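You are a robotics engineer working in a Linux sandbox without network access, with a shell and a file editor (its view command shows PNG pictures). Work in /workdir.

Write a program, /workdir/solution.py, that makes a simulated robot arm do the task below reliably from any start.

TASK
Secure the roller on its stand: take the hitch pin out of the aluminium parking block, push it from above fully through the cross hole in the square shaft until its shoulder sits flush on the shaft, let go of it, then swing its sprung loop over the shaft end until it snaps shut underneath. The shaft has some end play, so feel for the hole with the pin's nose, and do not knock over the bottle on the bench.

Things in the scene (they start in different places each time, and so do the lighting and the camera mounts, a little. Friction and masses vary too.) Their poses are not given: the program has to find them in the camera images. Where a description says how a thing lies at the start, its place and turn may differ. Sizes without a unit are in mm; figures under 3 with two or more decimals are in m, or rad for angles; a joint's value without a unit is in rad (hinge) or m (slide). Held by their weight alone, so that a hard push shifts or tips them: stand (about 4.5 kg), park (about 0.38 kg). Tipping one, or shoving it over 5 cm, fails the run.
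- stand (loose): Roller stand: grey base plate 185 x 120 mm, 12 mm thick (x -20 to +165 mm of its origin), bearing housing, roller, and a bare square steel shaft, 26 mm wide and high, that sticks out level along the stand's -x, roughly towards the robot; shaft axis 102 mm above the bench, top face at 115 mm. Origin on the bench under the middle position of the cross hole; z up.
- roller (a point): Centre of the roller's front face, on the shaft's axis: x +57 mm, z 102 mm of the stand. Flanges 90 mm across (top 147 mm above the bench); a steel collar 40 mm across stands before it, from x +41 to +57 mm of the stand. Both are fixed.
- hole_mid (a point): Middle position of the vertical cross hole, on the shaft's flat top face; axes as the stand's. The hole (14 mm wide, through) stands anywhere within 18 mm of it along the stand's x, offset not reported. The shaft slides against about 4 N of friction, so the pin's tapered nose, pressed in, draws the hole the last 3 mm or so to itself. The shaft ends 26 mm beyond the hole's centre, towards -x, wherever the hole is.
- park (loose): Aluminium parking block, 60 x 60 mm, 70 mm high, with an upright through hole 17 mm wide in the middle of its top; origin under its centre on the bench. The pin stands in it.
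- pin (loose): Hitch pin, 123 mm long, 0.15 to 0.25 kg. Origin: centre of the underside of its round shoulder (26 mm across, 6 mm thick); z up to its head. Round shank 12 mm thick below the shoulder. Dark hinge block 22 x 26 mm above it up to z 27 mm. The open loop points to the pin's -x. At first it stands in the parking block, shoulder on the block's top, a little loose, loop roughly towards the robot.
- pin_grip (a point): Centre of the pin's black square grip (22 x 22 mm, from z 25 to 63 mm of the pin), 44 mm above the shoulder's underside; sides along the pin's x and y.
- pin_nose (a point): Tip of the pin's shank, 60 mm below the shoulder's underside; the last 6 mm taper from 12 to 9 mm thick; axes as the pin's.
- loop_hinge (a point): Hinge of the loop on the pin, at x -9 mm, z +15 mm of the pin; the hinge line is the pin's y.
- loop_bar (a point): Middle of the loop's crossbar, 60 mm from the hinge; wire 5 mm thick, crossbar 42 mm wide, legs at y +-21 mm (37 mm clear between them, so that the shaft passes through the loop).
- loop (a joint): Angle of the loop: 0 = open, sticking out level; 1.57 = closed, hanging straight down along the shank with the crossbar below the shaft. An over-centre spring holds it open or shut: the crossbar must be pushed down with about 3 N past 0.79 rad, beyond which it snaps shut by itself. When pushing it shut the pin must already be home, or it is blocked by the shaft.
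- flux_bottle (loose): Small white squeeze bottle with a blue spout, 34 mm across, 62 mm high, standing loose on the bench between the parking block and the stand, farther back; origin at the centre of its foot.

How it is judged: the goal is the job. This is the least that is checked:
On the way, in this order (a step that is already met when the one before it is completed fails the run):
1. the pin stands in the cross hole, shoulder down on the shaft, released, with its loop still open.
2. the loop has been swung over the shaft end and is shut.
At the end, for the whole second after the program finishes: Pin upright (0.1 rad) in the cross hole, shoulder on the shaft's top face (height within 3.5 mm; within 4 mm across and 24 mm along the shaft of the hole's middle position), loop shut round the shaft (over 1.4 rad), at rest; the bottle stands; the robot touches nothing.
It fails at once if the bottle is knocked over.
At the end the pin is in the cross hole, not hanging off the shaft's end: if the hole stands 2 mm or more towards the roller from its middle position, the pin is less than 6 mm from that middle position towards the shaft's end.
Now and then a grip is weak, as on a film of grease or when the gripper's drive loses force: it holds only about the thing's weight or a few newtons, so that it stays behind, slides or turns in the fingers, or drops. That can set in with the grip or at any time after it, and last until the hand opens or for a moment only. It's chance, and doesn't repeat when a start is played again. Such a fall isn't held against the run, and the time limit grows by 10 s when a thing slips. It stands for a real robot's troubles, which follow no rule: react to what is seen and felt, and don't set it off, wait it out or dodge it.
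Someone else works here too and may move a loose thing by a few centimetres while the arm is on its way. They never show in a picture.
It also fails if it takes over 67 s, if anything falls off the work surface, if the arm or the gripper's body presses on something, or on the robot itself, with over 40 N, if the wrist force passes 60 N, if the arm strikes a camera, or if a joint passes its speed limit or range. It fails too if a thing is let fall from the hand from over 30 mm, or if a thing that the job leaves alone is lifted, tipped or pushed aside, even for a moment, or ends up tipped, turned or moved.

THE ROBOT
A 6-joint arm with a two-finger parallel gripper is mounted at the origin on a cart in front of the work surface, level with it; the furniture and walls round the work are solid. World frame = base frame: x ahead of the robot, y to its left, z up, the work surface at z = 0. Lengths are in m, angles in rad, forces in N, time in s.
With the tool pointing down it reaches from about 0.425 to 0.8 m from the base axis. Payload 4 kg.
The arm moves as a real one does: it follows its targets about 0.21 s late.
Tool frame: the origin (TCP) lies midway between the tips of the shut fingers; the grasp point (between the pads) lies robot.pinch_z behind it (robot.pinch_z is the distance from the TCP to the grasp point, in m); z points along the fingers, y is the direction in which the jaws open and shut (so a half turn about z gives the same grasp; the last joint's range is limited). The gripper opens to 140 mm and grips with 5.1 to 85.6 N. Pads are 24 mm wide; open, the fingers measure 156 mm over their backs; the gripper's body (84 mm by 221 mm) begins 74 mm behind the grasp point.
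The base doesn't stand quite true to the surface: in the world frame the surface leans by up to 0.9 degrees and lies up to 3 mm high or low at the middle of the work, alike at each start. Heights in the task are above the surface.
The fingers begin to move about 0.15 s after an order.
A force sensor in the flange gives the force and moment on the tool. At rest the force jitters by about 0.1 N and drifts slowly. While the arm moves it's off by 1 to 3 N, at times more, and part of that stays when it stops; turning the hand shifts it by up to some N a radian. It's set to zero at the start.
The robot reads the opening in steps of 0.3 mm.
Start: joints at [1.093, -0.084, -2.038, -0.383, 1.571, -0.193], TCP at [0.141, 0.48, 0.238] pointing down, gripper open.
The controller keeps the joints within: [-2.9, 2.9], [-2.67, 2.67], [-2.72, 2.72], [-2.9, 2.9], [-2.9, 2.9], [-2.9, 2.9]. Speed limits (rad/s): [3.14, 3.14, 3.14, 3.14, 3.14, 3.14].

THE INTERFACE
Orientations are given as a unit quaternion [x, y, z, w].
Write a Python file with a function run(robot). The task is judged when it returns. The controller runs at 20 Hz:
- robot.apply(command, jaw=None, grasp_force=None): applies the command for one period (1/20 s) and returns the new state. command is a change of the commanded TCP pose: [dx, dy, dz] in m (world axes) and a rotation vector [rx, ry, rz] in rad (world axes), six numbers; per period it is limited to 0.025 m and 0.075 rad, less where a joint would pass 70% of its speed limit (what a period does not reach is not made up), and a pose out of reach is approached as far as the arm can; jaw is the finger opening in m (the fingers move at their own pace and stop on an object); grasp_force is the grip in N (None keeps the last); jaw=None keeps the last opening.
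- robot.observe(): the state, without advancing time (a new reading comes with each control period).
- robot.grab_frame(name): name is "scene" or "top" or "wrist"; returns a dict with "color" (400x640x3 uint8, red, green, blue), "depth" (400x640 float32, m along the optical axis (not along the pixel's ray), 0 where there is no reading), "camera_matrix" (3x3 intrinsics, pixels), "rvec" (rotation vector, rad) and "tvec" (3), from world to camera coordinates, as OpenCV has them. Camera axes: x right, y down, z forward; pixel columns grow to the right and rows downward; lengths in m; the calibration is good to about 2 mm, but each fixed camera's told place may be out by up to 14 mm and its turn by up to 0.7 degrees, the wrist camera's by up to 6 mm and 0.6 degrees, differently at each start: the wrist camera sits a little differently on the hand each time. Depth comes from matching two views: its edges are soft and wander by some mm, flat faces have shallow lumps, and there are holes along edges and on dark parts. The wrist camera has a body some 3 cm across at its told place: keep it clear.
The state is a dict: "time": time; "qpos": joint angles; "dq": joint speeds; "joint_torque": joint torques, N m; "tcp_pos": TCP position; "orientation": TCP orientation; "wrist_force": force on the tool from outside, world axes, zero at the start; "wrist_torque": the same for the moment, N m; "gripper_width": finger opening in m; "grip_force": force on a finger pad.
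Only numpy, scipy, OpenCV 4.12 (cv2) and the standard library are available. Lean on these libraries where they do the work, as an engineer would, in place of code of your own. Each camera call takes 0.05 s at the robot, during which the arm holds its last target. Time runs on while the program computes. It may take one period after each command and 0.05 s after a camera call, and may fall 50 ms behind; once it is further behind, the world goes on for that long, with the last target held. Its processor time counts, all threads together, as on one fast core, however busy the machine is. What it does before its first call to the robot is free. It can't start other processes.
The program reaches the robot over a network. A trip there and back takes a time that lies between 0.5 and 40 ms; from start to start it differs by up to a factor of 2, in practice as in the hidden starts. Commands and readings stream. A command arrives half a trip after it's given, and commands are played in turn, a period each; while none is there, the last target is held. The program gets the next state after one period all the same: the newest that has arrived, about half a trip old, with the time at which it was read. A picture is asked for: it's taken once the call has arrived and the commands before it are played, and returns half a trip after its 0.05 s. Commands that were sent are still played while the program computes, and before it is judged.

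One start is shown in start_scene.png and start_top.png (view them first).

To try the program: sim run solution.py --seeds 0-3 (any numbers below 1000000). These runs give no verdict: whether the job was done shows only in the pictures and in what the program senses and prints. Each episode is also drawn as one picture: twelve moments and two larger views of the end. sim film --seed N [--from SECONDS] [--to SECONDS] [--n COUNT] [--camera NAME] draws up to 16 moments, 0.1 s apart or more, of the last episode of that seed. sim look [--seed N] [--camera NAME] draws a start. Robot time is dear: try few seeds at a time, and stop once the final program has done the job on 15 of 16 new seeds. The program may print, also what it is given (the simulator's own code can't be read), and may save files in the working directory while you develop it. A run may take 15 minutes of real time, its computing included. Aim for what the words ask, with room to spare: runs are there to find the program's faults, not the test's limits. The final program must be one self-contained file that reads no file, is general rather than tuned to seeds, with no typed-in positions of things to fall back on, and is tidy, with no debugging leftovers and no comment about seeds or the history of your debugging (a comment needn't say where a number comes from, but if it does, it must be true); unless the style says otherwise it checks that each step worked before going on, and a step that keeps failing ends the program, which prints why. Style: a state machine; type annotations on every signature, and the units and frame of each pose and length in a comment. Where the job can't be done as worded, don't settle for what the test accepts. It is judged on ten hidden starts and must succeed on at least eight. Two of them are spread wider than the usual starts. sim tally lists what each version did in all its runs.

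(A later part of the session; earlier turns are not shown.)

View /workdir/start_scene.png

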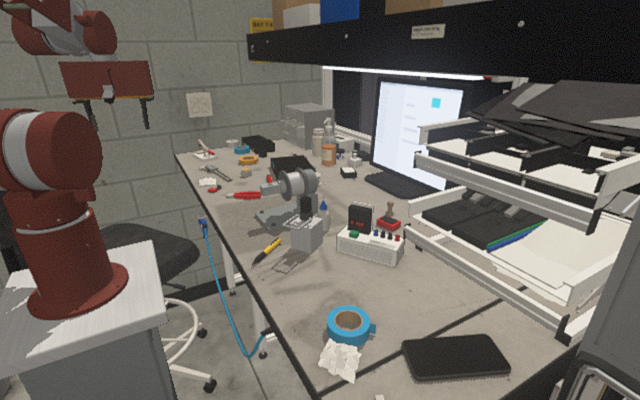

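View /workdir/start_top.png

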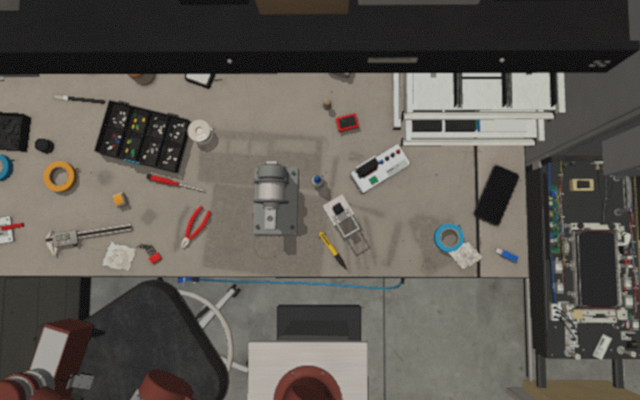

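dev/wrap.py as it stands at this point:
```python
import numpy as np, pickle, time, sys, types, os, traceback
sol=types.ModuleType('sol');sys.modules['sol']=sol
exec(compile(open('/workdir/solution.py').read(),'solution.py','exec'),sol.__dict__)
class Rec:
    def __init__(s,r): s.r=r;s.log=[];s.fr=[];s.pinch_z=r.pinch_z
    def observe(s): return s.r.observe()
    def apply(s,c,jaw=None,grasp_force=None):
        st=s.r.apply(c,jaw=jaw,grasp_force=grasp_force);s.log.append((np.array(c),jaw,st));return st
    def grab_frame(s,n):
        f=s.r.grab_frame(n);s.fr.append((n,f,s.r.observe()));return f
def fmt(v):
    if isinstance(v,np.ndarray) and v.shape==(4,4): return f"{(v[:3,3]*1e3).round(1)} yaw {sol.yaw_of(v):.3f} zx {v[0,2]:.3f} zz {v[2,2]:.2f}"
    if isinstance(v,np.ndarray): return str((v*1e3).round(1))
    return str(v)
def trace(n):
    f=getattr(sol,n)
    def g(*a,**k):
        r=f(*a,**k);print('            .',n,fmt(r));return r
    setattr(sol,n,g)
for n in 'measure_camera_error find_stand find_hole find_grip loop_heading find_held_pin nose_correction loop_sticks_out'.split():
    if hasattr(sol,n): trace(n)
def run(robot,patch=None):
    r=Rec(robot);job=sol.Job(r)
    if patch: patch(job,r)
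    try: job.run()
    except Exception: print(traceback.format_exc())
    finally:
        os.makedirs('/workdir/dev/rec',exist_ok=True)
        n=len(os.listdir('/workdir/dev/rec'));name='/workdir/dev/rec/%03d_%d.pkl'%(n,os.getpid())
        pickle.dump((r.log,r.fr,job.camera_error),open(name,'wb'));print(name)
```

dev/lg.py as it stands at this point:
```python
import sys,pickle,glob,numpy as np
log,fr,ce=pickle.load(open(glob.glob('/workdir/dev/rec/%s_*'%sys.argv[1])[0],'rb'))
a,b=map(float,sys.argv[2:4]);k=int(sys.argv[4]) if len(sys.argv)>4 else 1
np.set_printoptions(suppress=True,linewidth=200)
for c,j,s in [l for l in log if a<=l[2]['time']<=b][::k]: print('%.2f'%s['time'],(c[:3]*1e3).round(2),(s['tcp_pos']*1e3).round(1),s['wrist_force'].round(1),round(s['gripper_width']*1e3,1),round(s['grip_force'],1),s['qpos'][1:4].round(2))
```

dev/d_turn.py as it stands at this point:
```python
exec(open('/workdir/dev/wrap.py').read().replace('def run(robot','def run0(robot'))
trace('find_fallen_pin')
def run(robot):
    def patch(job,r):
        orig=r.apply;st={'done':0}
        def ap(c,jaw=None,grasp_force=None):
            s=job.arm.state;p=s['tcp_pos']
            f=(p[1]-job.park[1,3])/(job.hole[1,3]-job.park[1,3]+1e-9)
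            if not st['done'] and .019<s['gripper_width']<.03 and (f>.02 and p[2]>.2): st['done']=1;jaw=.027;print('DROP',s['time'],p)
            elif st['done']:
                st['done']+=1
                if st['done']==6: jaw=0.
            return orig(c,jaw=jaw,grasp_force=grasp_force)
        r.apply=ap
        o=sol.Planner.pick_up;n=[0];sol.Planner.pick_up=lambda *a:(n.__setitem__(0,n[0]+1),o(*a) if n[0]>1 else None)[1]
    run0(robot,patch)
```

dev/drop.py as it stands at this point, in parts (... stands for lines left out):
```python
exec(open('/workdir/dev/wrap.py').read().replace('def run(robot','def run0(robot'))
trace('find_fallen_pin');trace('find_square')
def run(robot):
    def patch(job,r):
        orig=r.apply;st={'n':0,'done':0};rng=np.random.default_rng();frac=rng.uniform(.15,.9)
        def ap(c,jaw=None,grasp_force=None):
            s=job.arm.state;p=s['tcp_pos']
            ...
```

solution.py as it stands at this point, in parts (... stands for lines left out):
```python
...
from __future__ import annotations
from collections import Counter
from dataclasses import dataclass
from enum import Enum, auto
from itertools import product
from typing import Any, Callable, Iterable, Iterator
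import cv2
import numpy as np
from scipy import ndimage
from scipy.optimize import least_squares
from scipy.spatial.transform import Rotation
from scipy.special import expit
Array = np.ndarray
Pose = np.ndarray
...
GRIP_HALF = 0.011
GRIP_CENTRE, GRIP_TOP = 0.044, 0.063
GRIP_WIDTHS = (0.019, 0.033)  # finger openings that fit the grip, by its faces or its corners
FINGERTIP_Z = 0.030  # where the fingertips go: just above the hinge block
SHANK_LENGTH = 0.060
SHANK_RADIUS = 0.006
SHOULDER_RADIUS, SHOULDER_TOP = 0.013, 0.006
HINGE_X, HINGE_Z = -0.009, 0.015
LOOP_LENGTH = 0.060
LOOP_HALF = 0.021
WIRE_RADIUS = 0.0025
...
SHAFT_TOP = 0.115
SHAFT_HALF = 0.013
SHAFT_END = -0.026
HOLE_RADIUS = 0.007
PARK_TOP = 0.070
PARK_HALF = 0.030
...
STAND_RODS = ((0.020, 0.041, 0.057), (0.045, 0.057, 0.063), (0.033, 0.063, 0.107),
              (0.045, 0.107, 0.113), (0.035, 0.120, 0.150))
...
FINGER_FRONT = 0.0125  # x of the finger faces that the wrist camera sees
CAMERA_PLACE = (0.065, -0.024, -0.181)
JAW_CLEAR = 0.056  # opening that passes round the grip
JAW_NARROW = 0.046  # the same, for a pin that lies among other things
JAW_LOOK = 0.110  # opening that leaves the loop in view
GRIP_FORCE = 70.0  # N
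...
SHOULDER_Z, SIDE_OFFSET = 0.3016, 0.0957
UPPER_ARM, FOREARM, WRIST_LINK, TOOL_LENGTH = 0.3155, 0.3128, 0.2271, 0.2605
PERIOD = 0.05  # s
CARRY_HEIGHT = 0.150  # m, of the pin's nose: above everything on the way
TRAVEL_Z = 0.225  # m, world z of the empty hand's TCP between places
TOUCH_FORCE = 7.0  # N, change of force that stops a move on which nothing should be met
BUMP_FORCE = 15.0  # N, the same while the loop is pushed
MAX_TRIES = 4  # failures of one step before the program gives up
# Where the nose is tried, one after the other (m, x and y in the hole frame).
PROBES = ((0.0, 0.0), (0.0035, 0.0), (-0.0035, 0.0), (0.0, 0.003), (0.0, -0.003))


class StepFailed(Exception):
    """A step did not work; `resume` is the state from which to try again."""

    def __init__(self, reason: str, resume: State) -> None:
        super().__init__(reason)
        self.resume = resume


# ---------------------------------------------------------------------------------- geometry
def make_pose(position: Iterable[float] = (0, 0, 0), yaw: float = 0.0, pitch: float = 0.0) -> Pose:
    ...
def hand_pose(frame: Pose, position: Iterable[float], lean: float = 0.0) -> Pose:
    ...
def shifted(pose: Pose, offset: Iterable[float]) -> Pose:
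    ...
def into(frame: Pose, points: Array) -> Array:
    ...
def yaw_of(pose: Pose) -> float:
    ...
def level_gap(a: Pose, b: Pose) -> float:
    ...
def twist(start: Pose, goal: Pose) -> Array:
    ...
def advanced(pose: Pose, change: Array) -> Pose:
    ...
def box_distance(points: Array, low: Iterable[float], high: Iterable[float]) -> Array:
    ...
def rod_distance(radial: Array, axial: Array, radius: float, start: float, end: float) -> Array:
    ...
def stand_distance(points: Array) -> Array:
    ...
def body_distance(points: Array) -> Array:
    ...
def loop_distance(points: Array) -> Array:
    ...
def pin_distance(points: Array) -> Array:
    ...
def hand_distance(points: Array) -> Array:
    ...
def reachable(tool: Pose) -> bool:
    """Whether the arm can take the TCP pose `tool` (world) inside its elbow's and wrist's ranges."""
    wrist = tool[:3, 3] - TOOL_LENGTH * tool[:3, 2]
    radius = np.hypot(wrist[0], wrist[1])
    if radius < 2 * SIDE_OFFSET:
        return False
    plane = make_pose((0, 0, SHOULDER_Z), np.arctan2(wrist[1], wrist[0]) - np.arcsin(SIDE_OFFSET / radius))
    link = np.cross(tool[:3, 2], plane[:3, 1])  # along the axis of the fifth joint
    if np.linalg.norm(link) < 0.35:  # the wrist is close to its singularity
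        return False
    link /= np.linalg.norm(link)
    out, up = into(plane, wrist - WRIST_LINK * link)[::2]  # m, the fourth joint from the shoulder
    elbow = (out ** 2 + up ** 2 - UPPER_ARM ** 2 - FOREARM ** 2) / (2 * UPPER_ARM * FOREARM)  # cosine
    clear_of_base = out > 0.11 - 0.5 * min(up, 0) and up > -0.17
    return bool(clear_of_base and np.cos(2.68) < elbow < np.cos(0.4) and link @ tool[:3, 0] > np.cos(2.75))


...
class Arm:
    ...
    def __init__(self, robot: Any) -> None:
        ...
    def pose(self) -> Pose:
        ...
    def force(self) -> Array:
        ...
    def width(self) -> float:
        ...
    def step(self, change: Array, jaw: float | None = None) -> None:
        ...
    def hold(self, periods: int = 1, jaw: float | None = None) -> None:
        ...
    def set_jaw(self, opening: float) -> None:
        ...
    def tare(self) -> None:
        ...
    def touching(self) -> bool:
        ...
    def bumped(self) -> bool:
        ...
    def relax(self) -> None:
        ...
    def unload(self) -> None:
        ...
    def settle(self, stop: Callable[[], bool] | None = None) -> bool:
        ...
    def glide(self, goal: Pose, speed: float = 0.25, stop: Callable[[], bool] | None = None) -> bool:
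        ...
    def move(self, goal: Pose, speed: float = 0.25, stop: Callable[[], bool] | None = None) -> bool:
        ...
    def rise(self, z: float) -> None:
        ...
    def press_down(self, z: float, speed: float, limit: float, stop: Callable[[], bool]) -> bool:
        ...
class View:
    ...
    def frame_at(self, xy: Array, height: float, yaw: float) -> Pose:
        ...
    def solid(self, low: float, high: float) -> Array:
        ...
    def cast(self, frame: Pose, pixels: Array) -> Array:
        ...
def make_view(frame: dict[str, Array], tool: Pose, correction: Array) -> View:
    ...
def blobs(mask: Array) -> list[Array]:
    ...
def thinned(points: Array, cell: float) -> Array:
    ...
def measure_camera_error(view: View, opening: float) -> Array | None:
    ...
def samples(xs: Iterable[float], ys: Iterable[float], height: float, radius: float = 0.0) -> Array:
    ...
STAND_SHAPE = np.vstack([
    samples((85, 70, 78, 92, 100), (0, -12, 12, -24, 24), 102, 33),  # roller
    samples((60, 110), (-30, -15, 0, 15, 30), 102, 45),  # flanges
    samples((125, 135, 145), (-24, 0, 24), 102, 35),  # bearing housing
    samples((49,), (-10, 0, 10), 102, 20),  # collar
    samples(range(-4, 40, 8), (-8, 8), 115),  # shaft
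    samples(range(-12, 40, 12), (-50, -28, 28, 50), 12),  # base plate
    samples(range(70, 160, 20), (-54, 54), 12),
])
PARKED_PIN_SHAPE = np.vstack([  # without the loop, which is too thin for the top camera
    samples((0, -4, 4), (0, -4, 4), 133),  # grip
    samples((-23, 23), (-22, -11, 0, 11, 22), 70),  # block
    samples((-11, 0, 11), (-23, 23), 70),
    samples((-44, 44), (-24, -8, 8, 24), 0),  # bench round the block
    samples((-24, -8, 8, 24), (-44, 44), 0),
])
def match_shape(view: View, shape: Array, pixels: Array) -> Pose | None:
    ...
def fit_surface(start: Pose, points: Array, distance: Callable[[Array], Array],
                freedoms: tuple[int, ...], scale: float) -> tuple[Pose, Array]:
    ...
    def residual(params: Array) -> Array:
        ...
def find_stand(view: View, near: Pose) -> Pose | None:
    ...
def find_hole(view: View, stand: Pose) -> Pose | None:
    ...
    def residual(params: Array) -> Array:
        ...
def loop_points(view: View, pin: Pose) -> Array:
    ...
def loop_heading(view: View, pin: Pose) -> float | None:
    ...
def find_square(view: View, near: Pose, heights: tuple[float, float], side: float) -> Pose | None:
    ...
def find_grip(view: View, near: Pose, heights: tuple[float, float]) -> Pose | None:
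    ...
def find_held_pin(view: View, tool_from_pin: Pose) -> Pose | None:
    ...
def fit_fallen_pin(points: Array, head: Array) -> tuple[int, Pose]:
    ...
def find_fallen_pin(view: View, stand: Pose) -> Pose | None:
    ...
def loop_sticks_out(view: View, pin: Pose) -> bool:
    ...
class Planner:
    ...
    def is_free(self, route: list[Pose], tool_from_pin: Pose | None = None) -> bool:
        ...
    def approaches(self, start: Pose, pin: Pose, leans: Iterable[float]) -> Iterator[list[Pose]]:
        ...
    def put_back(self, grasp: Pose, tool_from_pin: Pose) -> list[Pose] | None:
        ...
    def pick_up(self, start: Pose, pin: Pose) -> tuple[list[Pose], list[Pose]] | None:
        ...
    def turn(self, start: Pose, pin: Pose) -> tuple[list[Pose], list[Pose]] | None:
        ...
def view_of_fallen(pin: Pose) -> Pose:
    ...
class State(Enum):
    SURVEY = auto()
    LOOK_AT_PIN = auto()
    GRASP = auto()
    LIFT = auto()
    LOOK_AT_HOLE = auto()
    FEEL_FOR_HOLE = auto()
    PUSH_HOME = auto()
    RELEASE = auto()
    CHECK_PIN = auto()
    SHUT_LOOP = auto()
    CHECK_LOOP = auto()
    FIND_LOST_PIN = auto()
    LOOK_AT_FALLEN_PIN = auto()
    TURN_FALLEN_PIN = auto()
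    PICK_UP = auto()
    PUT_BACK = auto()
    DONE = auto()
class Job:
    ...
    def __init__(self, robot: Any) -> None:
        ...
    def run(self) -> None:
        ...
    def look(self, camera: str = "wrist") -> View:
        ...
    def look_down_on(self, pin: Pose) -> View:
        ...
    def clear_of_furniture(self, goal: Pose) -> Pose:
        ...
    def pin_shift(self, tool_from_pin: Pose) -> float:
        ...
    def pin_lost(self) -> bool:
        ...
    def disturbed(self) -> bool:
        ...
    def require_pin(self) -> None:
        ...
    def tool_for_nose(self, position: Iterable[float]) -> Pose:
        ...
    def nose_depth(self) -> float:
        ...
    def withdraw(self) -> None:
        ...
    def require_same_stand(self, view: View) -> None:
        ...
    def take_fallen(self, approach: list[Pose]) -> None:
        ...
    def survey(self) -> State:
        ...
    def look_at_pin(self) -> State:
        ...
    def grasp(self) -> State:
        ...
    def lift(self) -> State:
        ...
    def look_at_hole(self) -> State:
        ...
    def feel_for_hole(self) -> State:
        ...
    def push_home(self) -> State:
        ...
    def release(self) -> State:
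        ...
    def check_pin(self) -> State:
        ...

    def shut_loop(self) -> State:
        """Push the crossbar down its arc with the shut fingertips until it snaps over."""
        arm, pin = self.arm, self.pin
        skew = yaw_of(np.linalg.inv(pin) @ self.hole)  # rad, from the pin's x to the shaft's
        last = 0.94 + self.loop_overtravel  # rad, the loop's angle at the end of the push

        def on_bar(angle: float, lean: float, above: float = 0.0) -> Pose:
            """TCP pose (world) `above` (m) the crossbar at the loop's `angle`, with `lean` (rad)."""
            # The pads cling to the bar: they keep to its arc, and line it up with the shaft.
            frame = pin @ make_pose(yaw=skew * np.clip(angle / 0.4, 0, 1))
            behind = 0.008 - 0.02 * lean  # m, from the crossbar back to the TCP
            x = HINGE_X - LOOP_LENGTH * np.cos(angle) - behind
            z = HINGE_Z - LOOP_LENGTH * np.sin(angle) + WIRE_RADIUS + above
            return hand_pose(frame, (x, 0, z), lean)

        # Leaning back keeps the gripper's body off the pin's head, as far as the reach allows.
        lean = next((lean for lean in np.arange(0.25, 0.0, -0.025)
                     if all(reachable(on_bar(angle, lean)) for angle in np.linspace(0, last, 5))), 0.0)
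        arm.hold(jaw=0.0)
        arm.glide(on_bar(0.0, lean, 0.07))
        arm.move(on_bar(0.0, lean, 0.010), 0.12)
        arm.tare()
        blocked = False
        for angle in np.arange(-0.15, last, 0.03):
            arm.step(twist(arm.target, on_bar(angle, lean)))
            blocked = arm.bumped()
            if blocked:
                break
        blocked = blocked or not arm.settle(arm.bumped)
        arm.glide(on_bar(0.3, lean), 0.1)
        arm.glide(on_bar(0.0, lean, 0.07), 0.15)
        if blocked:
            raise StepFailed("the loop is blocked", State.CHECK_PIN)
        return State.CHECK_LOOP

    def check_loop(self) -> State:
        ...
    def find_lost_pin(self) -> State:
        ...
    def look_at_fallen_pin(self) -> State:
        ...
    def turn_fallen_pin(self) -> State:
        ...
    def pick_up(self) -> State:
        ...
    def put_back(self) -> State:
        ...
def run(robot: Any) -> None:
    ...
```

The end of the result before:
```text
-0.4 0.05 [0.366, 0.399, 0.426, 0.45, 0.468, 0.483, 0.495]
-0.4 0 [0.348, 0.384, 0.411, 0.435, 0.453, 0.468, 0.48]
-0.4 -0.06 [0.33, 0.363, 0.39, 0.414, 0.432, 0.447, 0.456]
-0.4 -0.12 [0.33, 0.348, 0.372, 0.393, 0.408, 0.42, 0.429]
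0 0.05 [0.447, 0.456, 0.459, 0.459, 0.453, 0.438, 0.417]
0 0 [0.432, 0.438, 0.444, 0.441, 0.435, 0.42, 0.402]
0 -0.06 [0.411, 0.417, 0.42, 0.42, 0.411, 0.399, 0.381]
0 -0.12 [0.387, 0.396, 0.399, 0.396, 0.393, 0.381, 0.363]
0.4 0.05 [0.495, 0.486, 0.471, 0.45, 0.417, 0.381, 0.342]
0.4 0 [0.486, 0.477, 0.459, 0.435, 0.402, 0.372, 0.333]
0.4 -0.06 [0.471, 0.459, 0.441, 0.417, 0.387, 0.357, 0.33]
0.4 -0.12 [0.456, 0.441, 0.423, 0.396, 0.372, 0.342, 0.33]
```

```bash
cd /workdir; python3 - <<'E'
s=open('solution.py').read()
def rep(a,b):
    global s
    assert s.count(a)==1,(s.count(a),a)
    s=s.replace(a,b)
def between(a,b,new):
    global s
    i=s.index(a);j=s.index(b,i);s=s[:i]+new+s[j:]
rep("out > 0.11 - 0.5 * min(up, 0)","out > 0.085 - 0.6 * min(up, 0)")
rep("np.cos(2.68) < elbow","np.cos(2.7) < elbow")
rep('''

class StepFailed''','''# Lean and roll of the hand (rad) for pushing the loop, best first. Leaning back keeps the gripper's
# body off the pin's head; the later ones spare the elbow when the stand is close to the base.
PUSH_SLANTS = (*((lean, 0.0) for lean in np.linspace(0.25, -0.1, 15)),
               *((-0.1, roll) for roll in (0.15, -0.15, 0.3, -0.3, 0.45, -0.45)))


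class StepFailed''')
between("        def on_bar(angle","        if blocked:\n            raise",'''        def on_bar(angle: float, lean: float, roll: float) -> Pose:
            """TCP pose (world) on the crossbar at the loop's `angle`, with `lean` and `roll` (rad)."""
            # The pads cling to the bar: they keep to its arc, and line it up with the shaft.
            frame = pin @ make_pose(yaw=skew * np.clip(angle / 0.4, 0, 1))
            behind = 0.008 - 0.02 * max(lean, 0)  # m, from the crossbar back to the TCP
            x = HINGE_X - LOOP_LENGTH * np.cos(angle) - behind
            z = HINGE_Z - LOOP_LENGTH * np.sin(angle) + WIRE_RADIUS + 0.008 * abs(roll)
            return hand_pose(frame @ advanced(np.eye(4), np.r_[x, 0, z, roll, 0, 0]), (0, 0, 0), lean)

        angles = np.arange(-0.18, last, 0.03)
        arcs = ([on_bar(angle, *slant) for angle in angles] for slant in PUSH_SLANTS)
        arc = next((arc for arc in arcs if all(map(reachable, arc[::-1]))), None)
        if arc is None:
            raise StepFailed("the loop is too close to the base to be pushed", State.DONE)
        arm.hold(jaw=0.0)
        arm.glide(shifted(arc[0], (0, 0, 0.06)))
        arm.move(arc[0], 0.12)
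        arm.tare()
        blocked = False
        for goal in arc:
            arm.step(twist(arm.target, goal))
            blocked = arm.bumped()
            if blocked:
                break
        blocked = blocked or not arm.settle(arm.bumped)
        # Out along the fingers, so that they cannot hook a loop that springs back round them.
        arm.glide(arm.target @ make_pose((0, 0, -0.02)), 0.06)
        arm.glide(shifted(arm.target, (-0.005, 0, 0.09)), 0.15)
''')
open('solution.py','w').write(s)
E
cat > dev/d_roll.py <<'E'
exec(open('/workdir/dev/wrap.py').read())
sol.PUSH_SLANTS=((-0.1,0.45),)
E
(sim run dev/wrap.py --seeds 25; sim run dev/d_roll.py --seeds 25) > dev/out.txt; grep -v '^ *\. \(measure\|find_square\|find_held\)' dev/out.txt | grep -A12 'ran\|SHUT' | grep -v 'LOOK\|GRASP\|SURV'; for n in 031 032; do python3 dev/lg.py $n 24.3 29 3; echo; done
```

```text
seed 25: ran (32.29 s, 1.11 s of it while the program computed)
  peaks (forces smoothed over 0.04 s; joint_speed as a share of its limit): {'wrist_N': 9.49, 'joint_speed': 0.43}
  printed:
                . find_grip [ 488.6 -215.6   71. ] yaw 0.000 zx 0.000 zz 1.00
                . loop_heading -0.7199999999999991
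                . find_grip [ 489.1 -216.9   70.9] yaw -0.720 zx 0.000 zz 1.00
                . loop_heading -0.019999999999998463
                . find_grip [ 488.8 -216.8   70.8] yaw -0.740 zx 0.000 zz 1.00
     10.1 s  LIFT
--
     24.2 s  SHUT_LOOP
     29.7 s  CHECK_LOOP
                . find_grip [405.3   2.9 112.8] yaw -0.064 zx 0.000 zz 1.00
                . loop_heading None
                . loop_sticks_out False
    Done: the pin is home and its loop is shut.
    /workdir/dev/rec/031_2381.pkl
seed 25 drawn, picture: /workdir/pics/film_35_25.png
1 run
seed 25: ran (31.82 s, 0.99 s of it while the program computed)
  peaks (forces smoothed over 0.04 s; joint_speed as a share of its limit): {'wrist_N': 9.8, 'joint_speed': 0.43}
  printed:
                . find_grip [ 488.4 -215.9   71. ] yaw 0.000 zx 0.000 zz 1.00
                . loop_heading -0.7299999999999991
                . find_grip [ 488.8 -216.6   70.9] yaw -0.730 zx 0.000 zz 1.00
                . loop_heading 1.5543122344752192e-15
                . find_grip [ 489.  -216.9   70.7] yaw -0.730 zx 0.000 zz 1.00
     10.1 s  LIFT
--
     23.6 s  SHUT_LOOP
     28.9 s  CHECK_LOOP
                . find_grip [404.    2.8 112.9] yaw -0.077 zx 0.000 zz 1.00
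                . loop_heading None
                . loop_sticks_out False
    Done: the pin is home and its loop is shut.
    /workdir/dev/rec/032_2399.pkl
seed 25 drawn, picture: /workdir/pics/film_36_25.png
1 run
24.42 [0. 0. 0.] [382.7   3.3 221.8] [-0.   0.4  0.1] 109.9 0.0 [-0.51 -2.39 -0.31]
24.57 [-5.72  0.48 -2.25] [382.4   3.3 221.7] [0.4 0.2 0.2] 108.5 0.0 [-0.51 -2.39 -0.31]
24.72 [-7.56  0.63 -2.97] [375.1   4.  218.8] [ 0.3  0.9 -0.3] 80.5 0.0 [-0.53 -2.4  -0.29]
24.87 [-3.88  0.33 -1.53] [358.    5.5 212.2] [0.1 0.3 0.7] 47.2 0.0 [-0.58 -2.43 -0.24]
25.02 [-0.   -0.   -3.83] [341.3   7.  205.8] [-0.3  0.7  0.1] 13.8 0.0 [-0.63 -2.45 -0.19]
25.17 [-0.   -0.   -7.89] [334.9   7.3 200.1] [0.  0.5 1.2] 0.7 0.0 [-0.65 -2.47 -0.19]
25.32 [-0.   -0.   -7.08] [333.    7.4 184.4] [0.1 0.6 0.8] 0.3 0.0 [-0.63 -2.51 -0.24]
25.47 [-0.  -0.  -1.4] [332.1   7.5 162.8] [-0.2  0.5 -0.1] 0.3 0.0 [-0.59 -2.57 -0.34]
25.62 [0. 0. 0.] [330.8   7.8 147.3] [-0.1  0.4 -1. ] 0.3 0.0 [-0.55 -2.61 -0.41]
25.77 [0. 0. 0.] [331.5   7.6 143.4] [-0.1  0.3  0.2] 0.3 0.0 [-0.54 -2.62 -0.44]
25.92 [0. 0. 0.] [331.9   7.5 142.6] [-0.3  0.5  0.6] 0.3 0.0 [-0.54 -2.62 -0.44]
26.07 [0. 0. 0.] [331.8   7.5 142.2] [-0.2  0.4  0.4] 0.3 0.0 [-0.53 -2.62 -0.45]
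26.22 [-0. -0.  0.] [331.7   7.5 142. ] [-0.2  0.5  0.3] 0.3 0.0 [-0.53 -2.62 -0.45]
26.37 [-0.19  0.01 -1.79] [331.8   7.5 141.7] [-0.   0.6  0.9] 0.3 0.0 [-0.53 -2.62 -0.45]
26.52 [-0.03  0.   -1.8 ] [331.2   7.7 138.2] [-0.2  0.8  0.2] 0.3 0.0 [-0.52 -2.63 -0.47]
26.67 [ 0.14  0.13 -1.79] [330.8   7.8 133.2] [0.1 0.7 0.2] 0.3 0.0 [-0.51 -2.64 -0.49]
26.82 [ 0.31  0.12 -1.78] [330.9   7.7 128.1] [-2.2  1.   2.5] 0.3 0.9 [-0.49 -2.66 -0.52]
26.97 [ 0.46  0.1  -1.74] [331.4   7.8 122.7] [-2.1  0.7  2.7] 0.3 1.1 [-0.47 -2.67 -0.56]
27.12 [ 0.62  0.08 -1.69] [332.5   8.3 117.5] [-1.9  0.   2.5] 0.3 1.0 [-0.44 -2.68 -0.59]
27.27 [ 0.76 -0.07 -1.63] [334.    8.7 112.3] [-2.2  0.2  2.8] 0.3 1.0 [-0.41 -2.68 -0.63]
27.42 [ 0.9  -0.08 -1.56] [335.9   8.9 107.2] [-1.9  0.6  2.3] 0.3 0.9 [-0.37 -2.69 -0.67]
27.57 [ 1.03 -0.09 -1.47] [338.3   8.8 102.4] [-2.3  0.   1.8] 0.3 0.8 [-0.33 -2.69 -0.71]
27.72 [ 1.16 -0.1  -1.37] [341.1   8.6  97.8] [-1.4  1.1  2. ] 0.3 0.7 [-0.3  -2.69 -0.75]
27.87 [ 1.28 -0.11 -1.26] [344.2   8.4  93.5] [-0.4 -0.   2.8] 0.3 0.9 [-0.26 -2.69 -0.79]
28.02 [ 1.39 -0.12 -1.14] [347.8   8.   89.5] [0.4 0.  2. ] 0.3 0.8 [-0.22 -2.68 -0.82]
28.17 [0. 0. 0.] [351.8   7.7  85.9] [0.8 0.5 1.8] 0.3 0.8 [-0.18 -2.67 -0.85]
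28.32 [0. 0. 0.] [354.3   7.4  83.9] [ 1.6 -0.2  2.4] 0.3 1.1 [-0.16 -2.67 -0.87]
28.47 [0. 0. 0.] [355.    7.4  83.5] [ 0.4 -0.4  1.2] 0.3 0.0 [-0.15 -2.67 -0.87]
28.62 [0. 0. 0.] [354.3   7.6  82.7] [0.  0.5 0.7] 0.3 0.0 [-0.15 -2.67 -0.87]
28.77 [ 0.21 -0.02  2.85] [354.4   7.7  82.6] [0.  0.8 0.1] 0.3 0.0 [-0.15 -2.67 -0.87]
28.92 [ 0.29 -0.03  3.9 ] [353.9   7.7  84.5] [-0.6  0.6 -0.6] 0.3 0.0 [-0.16 -2.67 -0.86]

24.31 [-4.24  0.42 -1.36] [354.9   6.3 210.7] [-0.4  0.3  0.5] 36.1 0.0 [-0.58 -2.39 -0.11]
24.46 [ 0.    0.   -1.68] [339.3   6.9 205.7] [-0.2 -0.4 -0.3] 5.1 0.0 [-0.59 -2.36  0.02]
24.61 [ 0.    0.   -8.16] [332.2   7.4 203.1] [-0.3  0.3  0.7] 0.3 0.0 [-0.59 -2.35  0.09]
24.76 [ 0.    0.   -8.16] [330.6   8.4 190.4] [0.6 0.2 0.1] 0.3 0.0 [-0.57 -2.38  0.07]
24.91 [ 0.    0.   -1.68] [329.4   9.1 167.8] [-0.5 -0.1  0.5] 0.3 0.0 [-0.54 -2.44 -0.02]
25.06 [0. 0. 0.] [328.2   9.9 150.5] [ 0.3  0.5 -0.3] 0.3 0.0 [-0.51 -2.48 -0.08]
25.21 [0. 0. 0.] [329.    9.5 146. ] [0.2 0.4 0.4] 0.3 0.0 [-0.5  -2.5  -0.11]
25.36 [0. 0. 0.] [329.3   9.4 144.9] [-0.   0.3  0.7] 0.3 0.0 [-0.5  -2.5  -0.12]
25.51 [0. 0. 0.] [329.3   9.3 144.4] [0.  0.4 0.7] 0.3 0.0 [-0.5  -2.5  -0.12]
25.66 [-0.29  0.02 -1.78] [329.2   9.4 144.2] [-0.   0.3  0.5] 0.3 0.0 [-0.5  -2.5  -0.12]
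25.81 [-0.13  0.01 -1.79] [329.3   9.3 143.2] [0.4 0.2 0.6] 0.3 0.0 [-0.5  -2.5  -0.12]
25.96 [ 0.03  0.09 -1.8 ] [328.5   9.5 138.9] [-0.1  0.3  0.6] 0.3 0.0 [-0.49 -2.52 -0.14]
26.11 [ 0.2   0.08 -1.79] [328.3   9.5 133.8] [-1.2  0.5  1.8] 0.3 0.6 [-0.48 -2.53 -0.17]
26.26 [ 0.36  0.06 -1.77] [328.5   9.6 128.5] [-2.   1.1  2.8] 0.3 1.0 [-0.46 -2.54 -0.19]
26.41 [ 0.51  0.05 -1.73] [329.2   9.5 123.2] [-2.5  0.9  3. ] 0.3 1.0 [-0.45 -2.55 -0.22]
26.56 [ 0.66  0.03 -1.67] [330.5   9.8 118. ] [-2.2  0.4  2.5] 0.3 1.0 [-0.43 -2.57 -0.26]
26.71 [ 0.8  -0.07 -1.61] [332.1  10.  112.9] [-1.9  0.3  2.4] 0.3 1.0 [-0.4  -2.57 -0.29]
26.86 [ 0.94 -0.09 -1.53] [334.2  10.  107.9] [-1.5  0.1  2.5] 0.3 0.9 [-0.38 -2.58 -0.33]
27.01 [ 1.08 -0.1  -1.44] [336.8   9.9 103.2] [-0.9  0.3  2.3] 0.3 0.8 [-0.35 -2.59 -0.36]
27.16 [ 1.2  -0.11 -1.34] [339.8   9.6  98.7] [-0.5  0.2  2.2] 0.3 0.8 [-0.32 -2.59 -0.4 ]
27.31 [ 1.32 -0.12 -1.22] [343.1   9.5  94.5] [0.3 0.3 2.3] 0.3 1.0 [-0.28 -2.59 -0.43]
27.46 [ 1.42 -0.13 -1.1 ] [346.8   9.2  90.6] [1.2 0.3 2.3] 0.3 1.2 [-0.25 -2.58 -0.46]
27.61 [0. 0. 0.] [350.6   8.8  87.3] [2.1 0.6 2.8] 0.3 1.4 [-0.22 -2.58 -0.49]
27.76 [0. 0. 0.] [352.3   8.6  86.1] [2.7 0.2 3.6] 0.3 1.7 [-0.21 -2.58 -0.5 ]
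27.91 [0. 0. 0.] [353.    8.5  86. ] [3.6 0.3 4.3] 0.3 2.1 [-0.2  -2.58 -0.51]
28.06 [ 0.23 -1.72  3.5 ] [353.1   8.5  86. ] [3.8 0.4 4.4] 0.3 2.1 [-0.2  -2.58 -0.51]
28.21 [ 0.17 -1.26  2.56] [350.2   6.9  87.9] [-0.8  0.6 -0.3] 0.3 0.0 [-0.22 -2.57 -0.47]
28.36 [-0.23  0.    4.22] [351.4   2.9  96.2] [-0.   0.4  0.5] 0.3 0.0 [-0.24 -2.55 -0.43]
28.51 [-0.52  0.    9.38] [351.3   1.1 104.1] [ 0.2  0.  -0.9] 0.3 0.0 [-0.27 -2.53 -0.38]
28.66 [-0.56  0.   10.12] [350.4   0.6 121.4] [-0.5  1.  -0.1] 0.3 0.0 [-0.33 -2.5  -0.29]
28.81 [-0.36  0.    6.43] [350.1  -0.1 148.3] [-0.4  0.3 -0.1] 0.3 0.0 [-0.4  -2.44 -0.16]
28.96 [0.   0.   1.26] [349.4  -0.5 174. ] [-0.5  0.1  0.5] 0.3 0.0 [-0.45 -2.38 -0.05]
```

```bash
cd /workdir; python3 - <<'E'
s=open('solution.py').read()
a="behind = 0.008 - 0.02 * max(lean, 0)  # m, from the crossbar back to the TCP"
assert a in s
s=s.replace(a,"behind = 0.008 - 0.02 * max(lean, 0) - 0.002 * angle ** 2  # m, from the bar back to the TCP")
open('solution.py','w').write(s)
E
sed -i 's/f>.02 and/f>.35 and/' dev/d_turn.py; sim run dev/d_turn.py --seeds 17 | grep -v '^ *\. \(find_grip\|measure\|hang\|find_square\|find_stand\|loop_h\)'; sed -n '/^class State/,$p' solution.py
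```

```text
seed 17: stopped at 77.00 s: out of time (77.0 s, 2.8 s of it while the program computed)
  peaks (forces smoothed over 0.04 s; joint_speed as a share of its limit): {'wrist_N': 11.8, 'joint_speed': 0.57}
  printed:
      0.0 s  SURVEY
      0.5 s  LOOK_AT_PIN
      4.8 s  GRASP
                . find_held_pin [ 0.6 -0.  30. ] yaw 0.000 zx -0.018 zz -1.00
      8.5 s  LIFT
                . find_held_pin [ 0.2  0.  54.3] yaw -0.000 zx -0.019 zz -1.00
             LIFT failed: the pin has slid in the fingers
     10.8 s  LOOK_AT_PIN
     12.1 s  GRASP
                . find_held_pin [ 0.3  0.  29.9] yaw -0.000 zx -0.018 zz -1.00
     15.7 s  LIFT
                . find_held_pin [ 0.2  0.  29.7] yaw 0.000 zx -0.017 zz -1.00
     17.8 s  LOOK_AT_HOLE
    DROP 18.5667 [ 0.42469846 -0.14395503  0.24124841]
             LOOK_AT_HOLE failed: the pin has slipped out of the fingers
     19.3 s  FIND_LOST_PIN
                . find_fallen_pin [450.5 135.7  14.9] yaw -3.088 zx -0.013 zz -0.10
     21.2 s  LOOK_AT_FALLEN_PIN
                . find_fallen_pin [449.7 135.7  15.4] yaw -3.087 zx -0.015 zz -0.09
     22.9 s  TURN_FALLEN_PIN
     32.3 s  LOOK_AT_FALLEN_PIN
                . find_fallen_pin [479. 135.  14.] yaw 3.088 zx 0.081 zz -0.05
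     34.8 s  PICK_UP
     45.5 s  PUT_BACK
                . find_held_pin [-34.1   0.1  26.8] yaw -1.225 zx 0.719 zz -0.70
     52.0 s  LOOK_AT_PIN
     54.4 s  GRASP
                . find_held_pin [ 0.2  0.  30. ] yaw -0.000 zx -0.020 zz -1.00
     58.0 s  LIFT
                . find_held_pin [ 0.2  0.  29.8] yaw 0.000 zx -0.019 zz -1.00
     60.1 s  LOOK_AT_HOLE
                . find_held_pin [ 0.1  0.  29.5] yaw -0.000 zx -0.009 zz -1.00
                . find_hole [433.6  40.3 112.5] yaw -0.092 zx 0.000 zz 1.00
     62.1 s  FEEL_FOR_HOLE
                . find_held_pin [-0.2  0.  29.5] yaw -0.000 zx -0.011 zz -1.00
     66.0 s  PUSH_HOME
                . find_held_pin [ 0.4  0.  29.6] yaw -0.000 zx -0.016 zz -1.00
     69.5 s  RELEASE
     70.3 s  CHECK_PIN
     71.8 s  SHUT_LOOP
    /workdir/dev/rec/033_2448.pkl
seed 17 drawn, picture: /workdir/pics/film_37_17.png
1 run
class State(Enum):
    SURVEY = auto()
    LOOK_AT_PIN = auto()
    GRASP = auto()
    LIFT = auto()
    LOOK_AT_HOLE = auto()
    FEEL_FOR_HOLE = auto()
    PUSH_HOME = auto()
    RELEASE = auto()
    CHECK_PIN = auto()
    SHUT_LOOP = auto()
    CHECK_LOOP = auto()
    FIND_LOST_PIN = auto()
    LOOK_AT_FALLEN_PIN = auto()
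    TURN_FALLEN_PIN = auto()
    PICK_UP = auto()
    PUT_BACK = auto()
    DONE = auto()


class Job:
    """One method per state; each checks its own result and returns the next state."""

    def __init__(self, robot: Any) -> None:
        self.robot = robot
        self.arm = Arm(robot)
        self.camera_error: Array = np.zeros(3)  # m, tool frame
        self.park: Pose = np.eye(4)  # world; where the pin stands in the block
        self.pin: Pose = np.eye(4)  # world; where the pin was last seen
        self.stand: Pose = np.eye(4)  # world
        self.hole: Pose = np.eye(4)  # world
        self.tool_from_pin: Pose = np.eye(4)
        self.furniture: Array = np.empty((0, 3))  # m, world; points on tall things round the work
        self.clutter: Array = np.empty((0, 3))  # m, world; points on the things round a fallen pin
        self.approach: list[Pose] = []  # TCP poses, world; the planned way to a fallen pin
        self.onward: list[Pose] = []  # the same, on from there with the pin
        self.loop_overtravel = 0.0  # rad, added to the push after one that fell short

    def run(self) -> None:
        """Step through the states until the job is done or one step keeps failing."""
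        failures: Counter[State] = Counter()
        state = State.SURVEY
        while state is not State.DONE:
            print(f"{self.arm.state['time']:5.1f} s  {state.name}")
            try:
                state = getattr(self, state.name.lower())()
            except StepFailed as failure:
                failures[state] += 1
                print(f"         {state.name} failed: {failure}")
                if failures[state] >= MAX_TRIES or failure.resume is State.DONE:
                    print(f"Giving up in {state.name}: {failure}")
                    return
                state = failure.resume
        print("Done: the pin is home and its loop is shut.")

    # Helpers.

    def look(self, camera: str = "wrist") -> View:
        """Take a picture with the arm at rest."""
        frame = self.robot.grab_frame(camera)
        self.arm.state = self.robot.observe()
        tool = self.arm.pose
        correction = tool[:3, :3] @ self.camera_error if camera == "wrist" else np.zeros(3)
        return make_view(frame, tool, correction)

    def look_down_on(self, pin: Pose) -> View:
        """Take the empty hand above the standing `pin` (world) and take a picture."""
        goal = hand_pose(pin, (-0.025, 0, GRIP_TOP + 0.045))
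        if level_gap(goal, self.arm.target) > 0.1:
            self.arm.rise(TRAVEL_Z)
            above = shifted(goal, (0, 0, max(TRAVEL_Z - goal[2, 3], 0)))
            self.arm.glide(self.clear_of_furniture(above), 0.3)
        else:
            self.arm.rise(goal[2, 3] - 0.015)
        self.arm.hold(jaw=JAW_LOOK)
        self.arm.move(self.clear_of_furniture(goal))
        return self.look()

    def clear_of_furniture(self, goal: Pose) -> Pose:
        """The TCP pose `goal` (world), drawn back towards the robot if the hand needs more room."""
        for back in np.arange(0, 0.1, 0.01):  # m
            pose = shifted(goal, (-back, 0, 0))
            if hand_distance(into(pose, self.furniture)).min(initial=np.inf) > 0.025:
                break
        return pose

    def pin_shift(self, tool_from_pin: Pose) -> float:
        """How far the nose of `tool_from_pin` is from where the nose was taken to be (m)."""
        return float(np.linalg.norm((tool_from_pin - self.tool_from_pin) @ (0, 0, -SHANK_LENGTH, 1)))

    def pin_lost(self) -> bool:
        """Whether the fingers have shut on nothing."""
        return self.arm.width < GRIP_WIDTHS[0]

    def disturbed(self) -> bool:
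        """Whether the pin has been lost or has met something."""
        return self.pin_lost() or self.arm.touching()

    def require_pin(self) -> None:
        """Fail the step if the pin has left the fingers."""
        if self.pin_lost():
            raise StepFailed("the pin has slipped out of the fingers", State.FIND_LOST_PIN)

    def tool_for_nose(self, position: Iterable[float]) -> Pose:
        """TCP pose (world) that holds the pin upright, its nose at `position` (m, hole frame)."""
        pin = self.hole @ make_pose(position) @ make_pose((0, 0, SHANK_LENGTH))
        return pin @ np.linalg.inv(self.tool_from_pin)

    def nose_depth(self) -> float:
        """How far the nose is below the shaft's top face (m)."""
        nose = self.arm.pose @ self.tool_from_pin @ (0, 0, -SHANK_LENGTH, 1)
        return float(self.hole[2, 3] - nose[2])

    def withdraw(self) -> None:
        """Lift the held pin straight up until its nose is clear of the shaft."""
        self.arm.relax()
        clear = shifted(self.arm.target, (0, 0, max(self.nose_depth(), 0) + 0.015))
        self.arm.glide(clear, 0.05, self.pin_lost)

    def require_same_stand(self, view: View) -> None:
        """Withdraw the pin and fail the step if the stand is not where its hole was measured."""
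        stand = find_stand(view, self.stand)
        if stand is None or level_gap(stand, self.stand) > 0.004:
            self.withdraw()
            raise StepFailed("the stand has been moved", State.LOOK_AT_HOLE)

    def take_fallen(self, approach: list[Pose]) -> None:
        """Follow a planned `approach` (TCP poses, world) and shut the fingers on the lying pin."""
        arm = self.arm
        high, before, grasp = approach
        arm.hold(jaw=JAW_NARROW)
        arm.glide(high)
        arm.move(before, 0.2)
        arm.tare()
        if not arm.move(grasp, 0.05, arm.touching):
            arm.unload()  # a fingertip has landed on something; the grip may be within reach even so
        self.tool_from_pin = np.linalg.inv(arm.pose) @ self.pin
        if np.linalg.norm(twist(arm.pose, grasp)[:3]) < 0.009:
            arm.set_jaw(0.0)
        if not GRIP_WIDTHS[0] < arm.width < GRIP_WIDTHS[1]:
            arm.set_jaw(JAW_NARROW)
            arm.glide(before)
            raise StepFailed("the fingers did not shut on the grip", State.FIND_LOST_PIN)

    # States.

    def survey(self) -> State:
        """Find the stand and the pin from above, and calibrate the wrist camera on the fingers."""
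        self.arm.settle()
        self.arm.target = self.arm.pose
        self.camera_error = np.zeros(3)
        error = measure_camera_error(self.look(), self.arm.width)
        if error is None:
            raise StepFailed("the wrist camera does not see the fingers", State.SURVEY)
        self.camera_error = error

        view = self.look("top")
        reach = np.linalg.norm(view.points[..., :2], axis=-1)
        workspace = (reach < 0.9) & (view.points[..., 0] > 0.25)
        stand = match_shape(view, STAND_SHAPE, workspace)
        park = match_shape(view, PARKED_PIN_SHAPE, workspace)
        if stand is None or park is None:
            raise StepFailed("the stand or the parked pin is not in the top view", State.SURVEY)
        self.stand = make_pose((*stand[:2, 3], 0), yaw_of(stand))
        self.hole = shifted(self.stand, (0, 0, SHAFT_TOP))
        self.park = make_pose((*park[:2, 3], PARK_TOP))
        tall = np.vstack([fixed.solid(0.19, 0.7)[::2] for fixed in (view, self.look("scene"))])
        self.furniture = thinned(tall[box_distance(tall, (0.35, -0.7, 0), (1.0, 0.7, 0.7)) < 0], 0.025)
        return State.LOOK_AT_PIN

    def look_at_pin(self) -> State:
        """Measure the parked pin with the wrist camera, from close above it."""
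        for _ in range(3):
            view = self.look_down_on(self.park)
            pin = find_grip(view, self.park, (PARK_TOP, PARK_TOP))
            if pin is None:
                raise StepFailed("the pin does not stand in the block", State.FIND_LOST_PIN)
            turn = loop_heading(view, pin)
            gap = level_gap(pin, self.park)
            self.park = self.pin = pin @ make_pose(yaw=turn or 0.0)
            if turn is not None and abs(turn) < 0.5 and gap < 0.035:
                return State.GRASP
        raise StepFailed("the pin's loop is not to be seen", State.LOOK_AT_PIN)

    def grasp(self) -> State:
        """Take the standing pin by its grip, with the jaws along the hinge line."""
        arm = self.arm
        in_shaft = level_gap(self.pin, self.hole) < 0.03
        retry = State.CHECK_PIN if in_shaft else State.LOOK_AT_PIN
        arm.hold(jaw=JAW_CLEAR)
        arm.move(hand_pose(self.pin, (0, 0, GRIP_TOP + 0.010)))
        view = self.look()
        height = float(self.pin[2, 3] - view.frame_at(self.pin[:2, 3], 0, 0)[2, 3])
        pin = find_grip(view, self.pin, (height, height))
        if pin is None or level_gap(pin, self.pin) > 0.005:
            raise StepFailed("the pin is no longer where it was seen", retry)
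        goal = hand_pose(pin, (0, 0, FINGERTIP_Z))
        self.tool_from_pin = np.linalg.inv(goal) @ pin
        arm.tare()
        if not arm.move(goal, 0.033, arm.touching):
            raise StepFailed("the fingers met something on the way down", retry)
        seen = find_held_pin(self.look(), self.tool_from_pin)
        if seen is None or self.pin_shift(seen) > 0.008:
            raise StepFailed("the pin does not stand between the fingers", retry)
        arm.set_jaw(0.0)
        if not GRIP_WIDTHS[0] < arm.width < GRIP_WIDTHS[1]:
            arm.set_jaw(JAW_CLEAR)
            raise StepFailed("the fingers did not shut on the grip", retry)
        return State.PUSH_HOME if in_shaft else State.LIFT

    def lift(self) -> State:
        """Draw the pin out of the block, checking on the way that it comes with the hand."""
        arm = self.arm
        start = arm.target.copy()
        arm.move(shifted(start, (0, 0, 0.025)), 0.04)
        self.require_pin()
        held = find_held_pin(self.look(), self.tool_from_pin)
        slide = 0.0 if held is None else max(held[2, 3] - self.tool_from_pin[2, 3], 0.0)  # m
        if held is None or slide > 0.003:
            arm.move(shifted(start, (0, 0, slide)), 0.04, arm.bumped)
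            arm.set_jaw(JAW_CLEAR)
            raise StepFailed("the pin has slid in the fingers", State.LOOK_AT_PIN)
        high = shifted(start, (0, 0, CARRY_HEIGHT - PARK_TOP + SHANK_LENGTH))
        clear = self.clear_of_furniture(high)
        if level_gap(clear, high) > 0:
            arm.glide(shifted(high, (0, 0, -0.045)), 0.12, self.pin_lost)
        arm.glide(clear, 0.12, self.pin_lost)
        self.require_pin()
        return State.LOOK_AT_HOLE

    def look_at_hole(self) -> State:
        """Hold the pin before the shaft's end and measure the hole and the nose in one picture."""
        for _ in range(3):
            viewpoint = self.tool_for_nose((-0.055, 0.015, CARRY_HEIGHT - SHAFT_TOP))
            self.arm.rise(viewpoint[2, 3] - 0.01)
            self.arm.move(viewpoint, 0.25, self.pin_lost)
            self.require_pin()
            view = self.look()
            held = find_held_pin(view, self.tool_from_pin)
            if held is None:
                self.require_pin()
                raise StepFailed("the pin is not seen between the fingers", State.LOOK_AT_HOLE)
            self.tool_from_pin = held
            stand = find_stand(view, self.stand)
            if stand is None:
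                raise StepFailed("the stand is not in the wrist view", State.LOOK_AT_HOLE)
            self.stand = stand
            hole = find_hole(view, stand)
            self.hole = shifted(stand, (0, 0, SHAFT_TOP)) if hole is None else hole
            if hole is not None and into(hole, view.tool[:3, 3])[0] < -0.036:
                return State.FEEL_FOR_HOLE
        raise StepFailed("the cross hole is not to be seen", State.LOOK_AT_HOLE)

    def feel_for_hole(self) -> State:
        """Press the nose gently on the shaft, at and round the hole as seen, until it sinks in."""
        arm = self.arm
        arm.tare()
        arrived = arm.glide(self.tool_for_nose((0, 0, 0.02)), 0.1, self.disturbed)
        for probe in PROBES:
            arrived = arrived and arm.move(self.tool_for_nose((*probe, 0.005)), 0.04, self.disturbed)
            self.require_pin()
            if not arrived:
                self.withdraw()
                raise StepFailed("the pin ran into something", State.LOOK_AT_HOLE)
            arm.tare()
            sunk = arm.press_down(arm.pose[2, 3] + self.nose_depth() - 0.010, 0.010, 8.0, self.pin_lost)
            self.require_pin()
            if not sunk:
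                arm.unload()
            arm.hold(4)
            view = self.look()
            self.require_same_stand(view)
            held = find_held_pin(view, self.tool_from_pin)
            if held is not None and self.pin_shift(held) > 0.003:
                self.tool_from_pin = held
            if self.nose_depth() > 0.007:
                return State.PUSH_HOME
            arm.glide(self.tool_for_nose((*probe, 0.005)), 0.05, self.pin_lost)
        raise StepFailed("the nose does not find the hole", State.LOOK_AT_HOLE)

    def push_home(self) -> State:
        """Push the pin down the hole until its shoulder is felt to land on the shaft."""
        arm = self.arm
        seat = arm.pose[2, 3] + self.nose_depth() - SHANK_LENGTH  # m, world z of the TCP when home
        lowest = self.hole[2, 3] + FINGERTIP_Z - 0.008  # the same, the fingers on the hinge block
        arm.press_down(seat + 0.009, 0.025, 16.0, self.pin_lost)
        free = arm.press_down(min(seat, lowest) - 0.002, 0.008, 7.0, self.pin_lost)
        self.require_pin()
        arm.unload()
        view = self.look()
        self.require_same_stand(view)
        held = find_held_pin(view, self.tool_from_pin)
        self.tool_from_pin = self.tool_from_pin if held is None else held
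        short = SHANK_LENGTH - self.nose_depth()  # m
        if free or short > 0.004:
            self.withdraw()
            reason = "meets no shaft" if free else f"sticks {short * 1000:.0f} mm short of home"
            raise StepFailed(f"the pin {reason}", State.LOOK_AT_HOLE)
        return State.RELEASE

    def release(self) -> State:
        """Let go of the seated pin."""
        self.arm.set_jaw(JAW_CLEAR)
        if self.arm.width < JAW_CLEAR - 0.005:
            raise StepFailed("the fingers do not open", State.RELEASE)
        self.pin = make_pose((*(self.arm.pose @ self.tool_from_pin)[:2, 3], self.hole[2, 3]),
                             yaw_of(self.hole))
        return State.CHECK_PIN

    def check_pin(self) -> State:
        """See that the pin stands flush in the shaft with its loop open."""
        view = self.look_down_on(self.pin)
        stand = find_stand(view, self.stand)
        pin = find_grip(view, self.pin, (SHAFT_TOP, SHAFT_TOP + SHANK_LENGTH))
        turn = None if pin is None else loop_heading(view, pin)
        if stand is None or turn is None:
            raise StepFailed("no pin with an open loop stands in the shaft", State.FIND_LOST_PIN)
        along, across, _ = into(stand, pin[:3, 3])
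        if abs(along) > 0.026 or abs(across) > 0.008:
            raise StepFailed("the pin stands beside the hole", State.FIND_LOST_PIN)
        self.stand, self.pin = stand, pin @ make_pose(yaw=turn)
        self.hole = view.frame_at(pin[:2, 3], SHAFT_TOP, yaw_of(stand))
        proud = pin[2, 3] - self.hole[2, 3]  # m
        if proud > 0.003:
            raise StepFailed(f"the pin stands {proud * 1000:.0f} mm proud", State.GRASP)
        return State.SHUT_LOOP

    def shut_loop(self) -> State:
        """Push the crossbar down its arc with the shut fingertips until it snaps over."""
        arm, pin = self.arm, self.pin
        skew = yaw_of(np.linalg.inv(pin) @ self.hole)  # rad, from the pin's x to the shaft's
        last = 0.94 + self.loop_overtravel  # rad, the loop's angle at the end of the push

        def on_bar(angle: float, lean: float, roll: float) -> Pose:
            """TCP pose (world) on the crossbar at the loop's `angle`, with `lean` and `roll` (rad)."""
            # The pads cling to the bar: they keep to its arc, and line it up with the shaft.
            frame = pin @ make_pose(yaw=skew * np.clip(angle / 0.4, 0, 1))
            behind = 0.008 - 0.02 * max(lean, 0) - 0.002 * angle ** 2  # m, from the bar back to the TCP
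            x = HINGE_X - LOOP_LENGTH * np.cos(angle) - behind
            z = HINGE_Z - LOOP_LENGTH * np.sin(angle) + WIRE_RADIUS + 0.008 * abs(roll)
            return hand_pose(frame @ advanced(np.eye(4), np.r_[x, 0, z, roll, 0, 0]), (0, 0, 0), lean)

        angles = np.arange(-0.18, last, 0.03)
        arcs = ([on_bar(angle, *slant) for angle in angles] for slant in PUSH_SLANTS)
        arc = next((arc for arc in arcs if all(map(reachable, arc[::-1]))), None)
        if arc is None:
            raise StepFailed("the loop is too close to the base to be pushed", State.DONE)
        arm.hold(jaw=0.0)
        arm.glide(shifted(arc[0], (0, 0, 0.06)))
        arm.move(arc[0], 0.12)
        arm.tare()
        blocked = False
        for goal in arc:
            arm.step(twist(arm.target, goal))
            blocked = arm.bumped()
            if blocked:
                break
        blocked = blocked or not arm.settle(arm.bumped)
        # Out along the fingers, so that they cannot hook a loop that springs back round them.
        arm.glide(arm.target @ make_pose((0, 0, -0.02)), 0.06)
        arm.glide(shifted(arm.target, (-0.005, 0, 0.09)), 0.15)
        if blocked:
            raise StepFailed("the loop is blocked", State.CHECK_PIN)
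        return State.CHECK_LOOP

    def check_loop(self) -> State:
        """See that the pin is still home and that its loop hangs round the shaft."""
        view = self.look_down_on(self.pin)
        pin = find_grip(view, self.pin, (SHAFT_TOP, SHAFT_TOP))
        if pin is None:
            raise StepFailed("the pin is no longer home", State.CHECK_PIN)
        if loop_heading(view, pin) is not None:
            self.loop_overtravel += 0.05
            raise StepFailed("the loop has sprung open again", State.CHECK_PIN)
        if loop_sticks_out(view, pin):
            self.loop_overtravel += 0.05
            raise StepFailed("the loop has stopped short", State.SHUT_LOOP)
        return State.DONE

    def find_lost_pin(self) -> State:
        """Look for the pin where it was lost, then at and beyond the stand and the block."""
        arm = self.arm
        arm.set_jaw(JAW_LOOK)
        arm.rise(TRAVEL_Z)
        here, hole, park = arm.target[:2, 3], self.hole[:2, 3], self.park[:2, 3]
        self.clutter = np.empty((0, 3))
        for x, y in (here, hole + (-0.05, 0.08), park, (hole + park) / 2 + (0.08, 0)):
            arm.move(self.clear_of_furniture(hand_pose(np.eye(4), (max(x - 0.03, 0.36), y, 0.25))))
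            view = self.look()
            stand = find_stand(view, self.stand)
            self.stand = self.stand if stand is None else stand
            pin = find_grip(view, self.hole, (SHAFT_TOP, SHAFT_TOP + SHANK_LENGTH))
            if pin is not None and level_gap(pin, self.stand) < 0.03:
                self.pin = pin
                return State.CHECK_PIN
            pin = find_grip(view, self.park, (PARK_TOP, PARK_TOP))
            if pin is not None:
                self.park = pin
                return State.LOOK_AT_PIN
            pin = find_fallen_pin(view, self.stand)
            self.clutter = np.vstack([self.clutter, thinned(view.solid(0.006, 0.16), 0.008)])
            if pin is not None:
                self.pin = pin
                return State.LOOK_AT_FALLEN_PIN
        raise StepFailed("no pin with an open loop is to be seen on the bench", State.DONE)

    def look_at_fallen_pin(self) -> State:
        """Measure the fallen pin from close above and plan how to take it."""
        self.arm.hold(jaw=JAW_LOOK)
        self.arm.move(self.clear_of_furniture(view_of_fallen(self.pin)))
        view = self.look()
        pin = find_fallen_pin(view, self.stand)
        if pin is None:
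            raise StepFailed("the fallen pin is no longer to be seen", State.FIND_LOST_PIN)
        points = thinned(np.vstack([view.solid(0.006, 0.16), self.clutter]), 0.008)
        self.clutter = points[np.minimum(*(pin_distance(into(at, points)) for at in (pin, self.pin))) > 0.01]
        self.pin = pin
        planner = Planner(self.clutter, self.furniture, view.frame_at(pin[:2, 3], 0, 0)[2, 3], self.park)
        for plan, state in ((planner.pick_up, State.PICK_UP), (planner.turn, State.TURN_FALLEN_PIN)):
            routes = plan(self.arm.target, pin)
            if routes is not None:
                self.approach, self.onward = routes
                return state
        raise StepFailed("the hand has no room to take the fallen pin", State.DONE)

    def turn_fallen_pin(self) -> State:
        """Lay the fallen pin down again where the hand can come at it at a slant."""
        arm = self.arm
        self.take_fallen(self.approach)
        lifted, above, laid = self.onward
        for goal in (lifted, above):
            arm.glide(goal, 0.2, self.pin_lost)
            self.require_pin()
        arm.move(shifted(laid, (0, 0, 0.008)), 0.15, self.pin_lost)
        arm.tare()
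        arm.press_down(laid[2, 3], 0.015, 5.0, self.pin_lost)
        arm.relax()
        arm.set_jaw(JAW_NARROW)
        self.pin = arm.pose @ self.tool_from_pin
        arm.glide(above)
        return State.LOOK_AT_FALLEN_PIN

    def pick_up(self) -> State:
        """Take the fallen pin at a slant and bring it, upright, over the parking block."""
        self.take_fallen(self.approach)
        lifted, high, over, _ = self.onward
        for goal in (lifted, high):
            self.arm.glide(goal, 0.2, self.pin_lost)
            self.require_pin()
        self.arm.move(over, 0.15, self.pin_lost)
        self.require_pin()
        return State.PUT_BACK

    def put_back(self) -> State:
        """Stand the pin in the parking block again, so that it can be taken from above."""
        arm = self.arm
        over, away = self.onward[2:]
        yaw = yaw_of(over @ self.tool_from_pin)
        view = self.look()
        held = find_held_pin(view, self.tool_from_pin)
        block = find_square(view, self.park, (PARK_TOP, PARK_TOP), 2 * PARK_HALF)
        self.tool_from_pin = self.tool_from_pin if held is None else held
        self.park = make_pose((self.park if block is None else block)[:3, 3], yaw)

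        seated = self.park @ np.linalg.inv(self.tool_from_pin)
        for probe in PROBES:
            arm.move(shifted(seated, (*(1.5 * np.array(probe)), SHANK_LENGTH + 0.007)), 0.06)
            arm.tare()
            if arm.press_down(seated[2, 3] + SHANK_LENGTH - 0.010, 0.012, 5.0, self.pin_lost):
                break
            self.require_pin()
            arm.relax()
            arm.rise(seated[2, 3] + SHANK_LENGTH + 0.007)
        else:
            arm.move(over)
            raise StepFailed("the nose does not find the block's hole", State.PUT_BACK)
        arm.press_down(seated[2, 3] + 0.010, 0.03, 8.0, self.pin_lost)
        arm.press_down(seated[2, 3] - 0.003, 0.012, 4.0, self.pin_lost)
        if arm.pose[2, 3] > seated[2, 3] + 0.015 and not self.pin_lost():
            arm.relax()
            arm.move(shifted(arm.target, (0, 0, over[2, 3] - arm.target[2, 3])), 0.06)
            raise StepFailed("the pin sticks in the block", State.PUT_BACK)
        arm.relax()
        arm.set_jaw(JAW_NARROW)
        arm.glide(arm.target @ make_pose((0, 0, -0.03)), 0.15)
        arm.glide(away)
        return State.LOOK_AT_PIN


def run(robot: Any) -> None:
    """Do the job."""
    Job(robot).run()
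```

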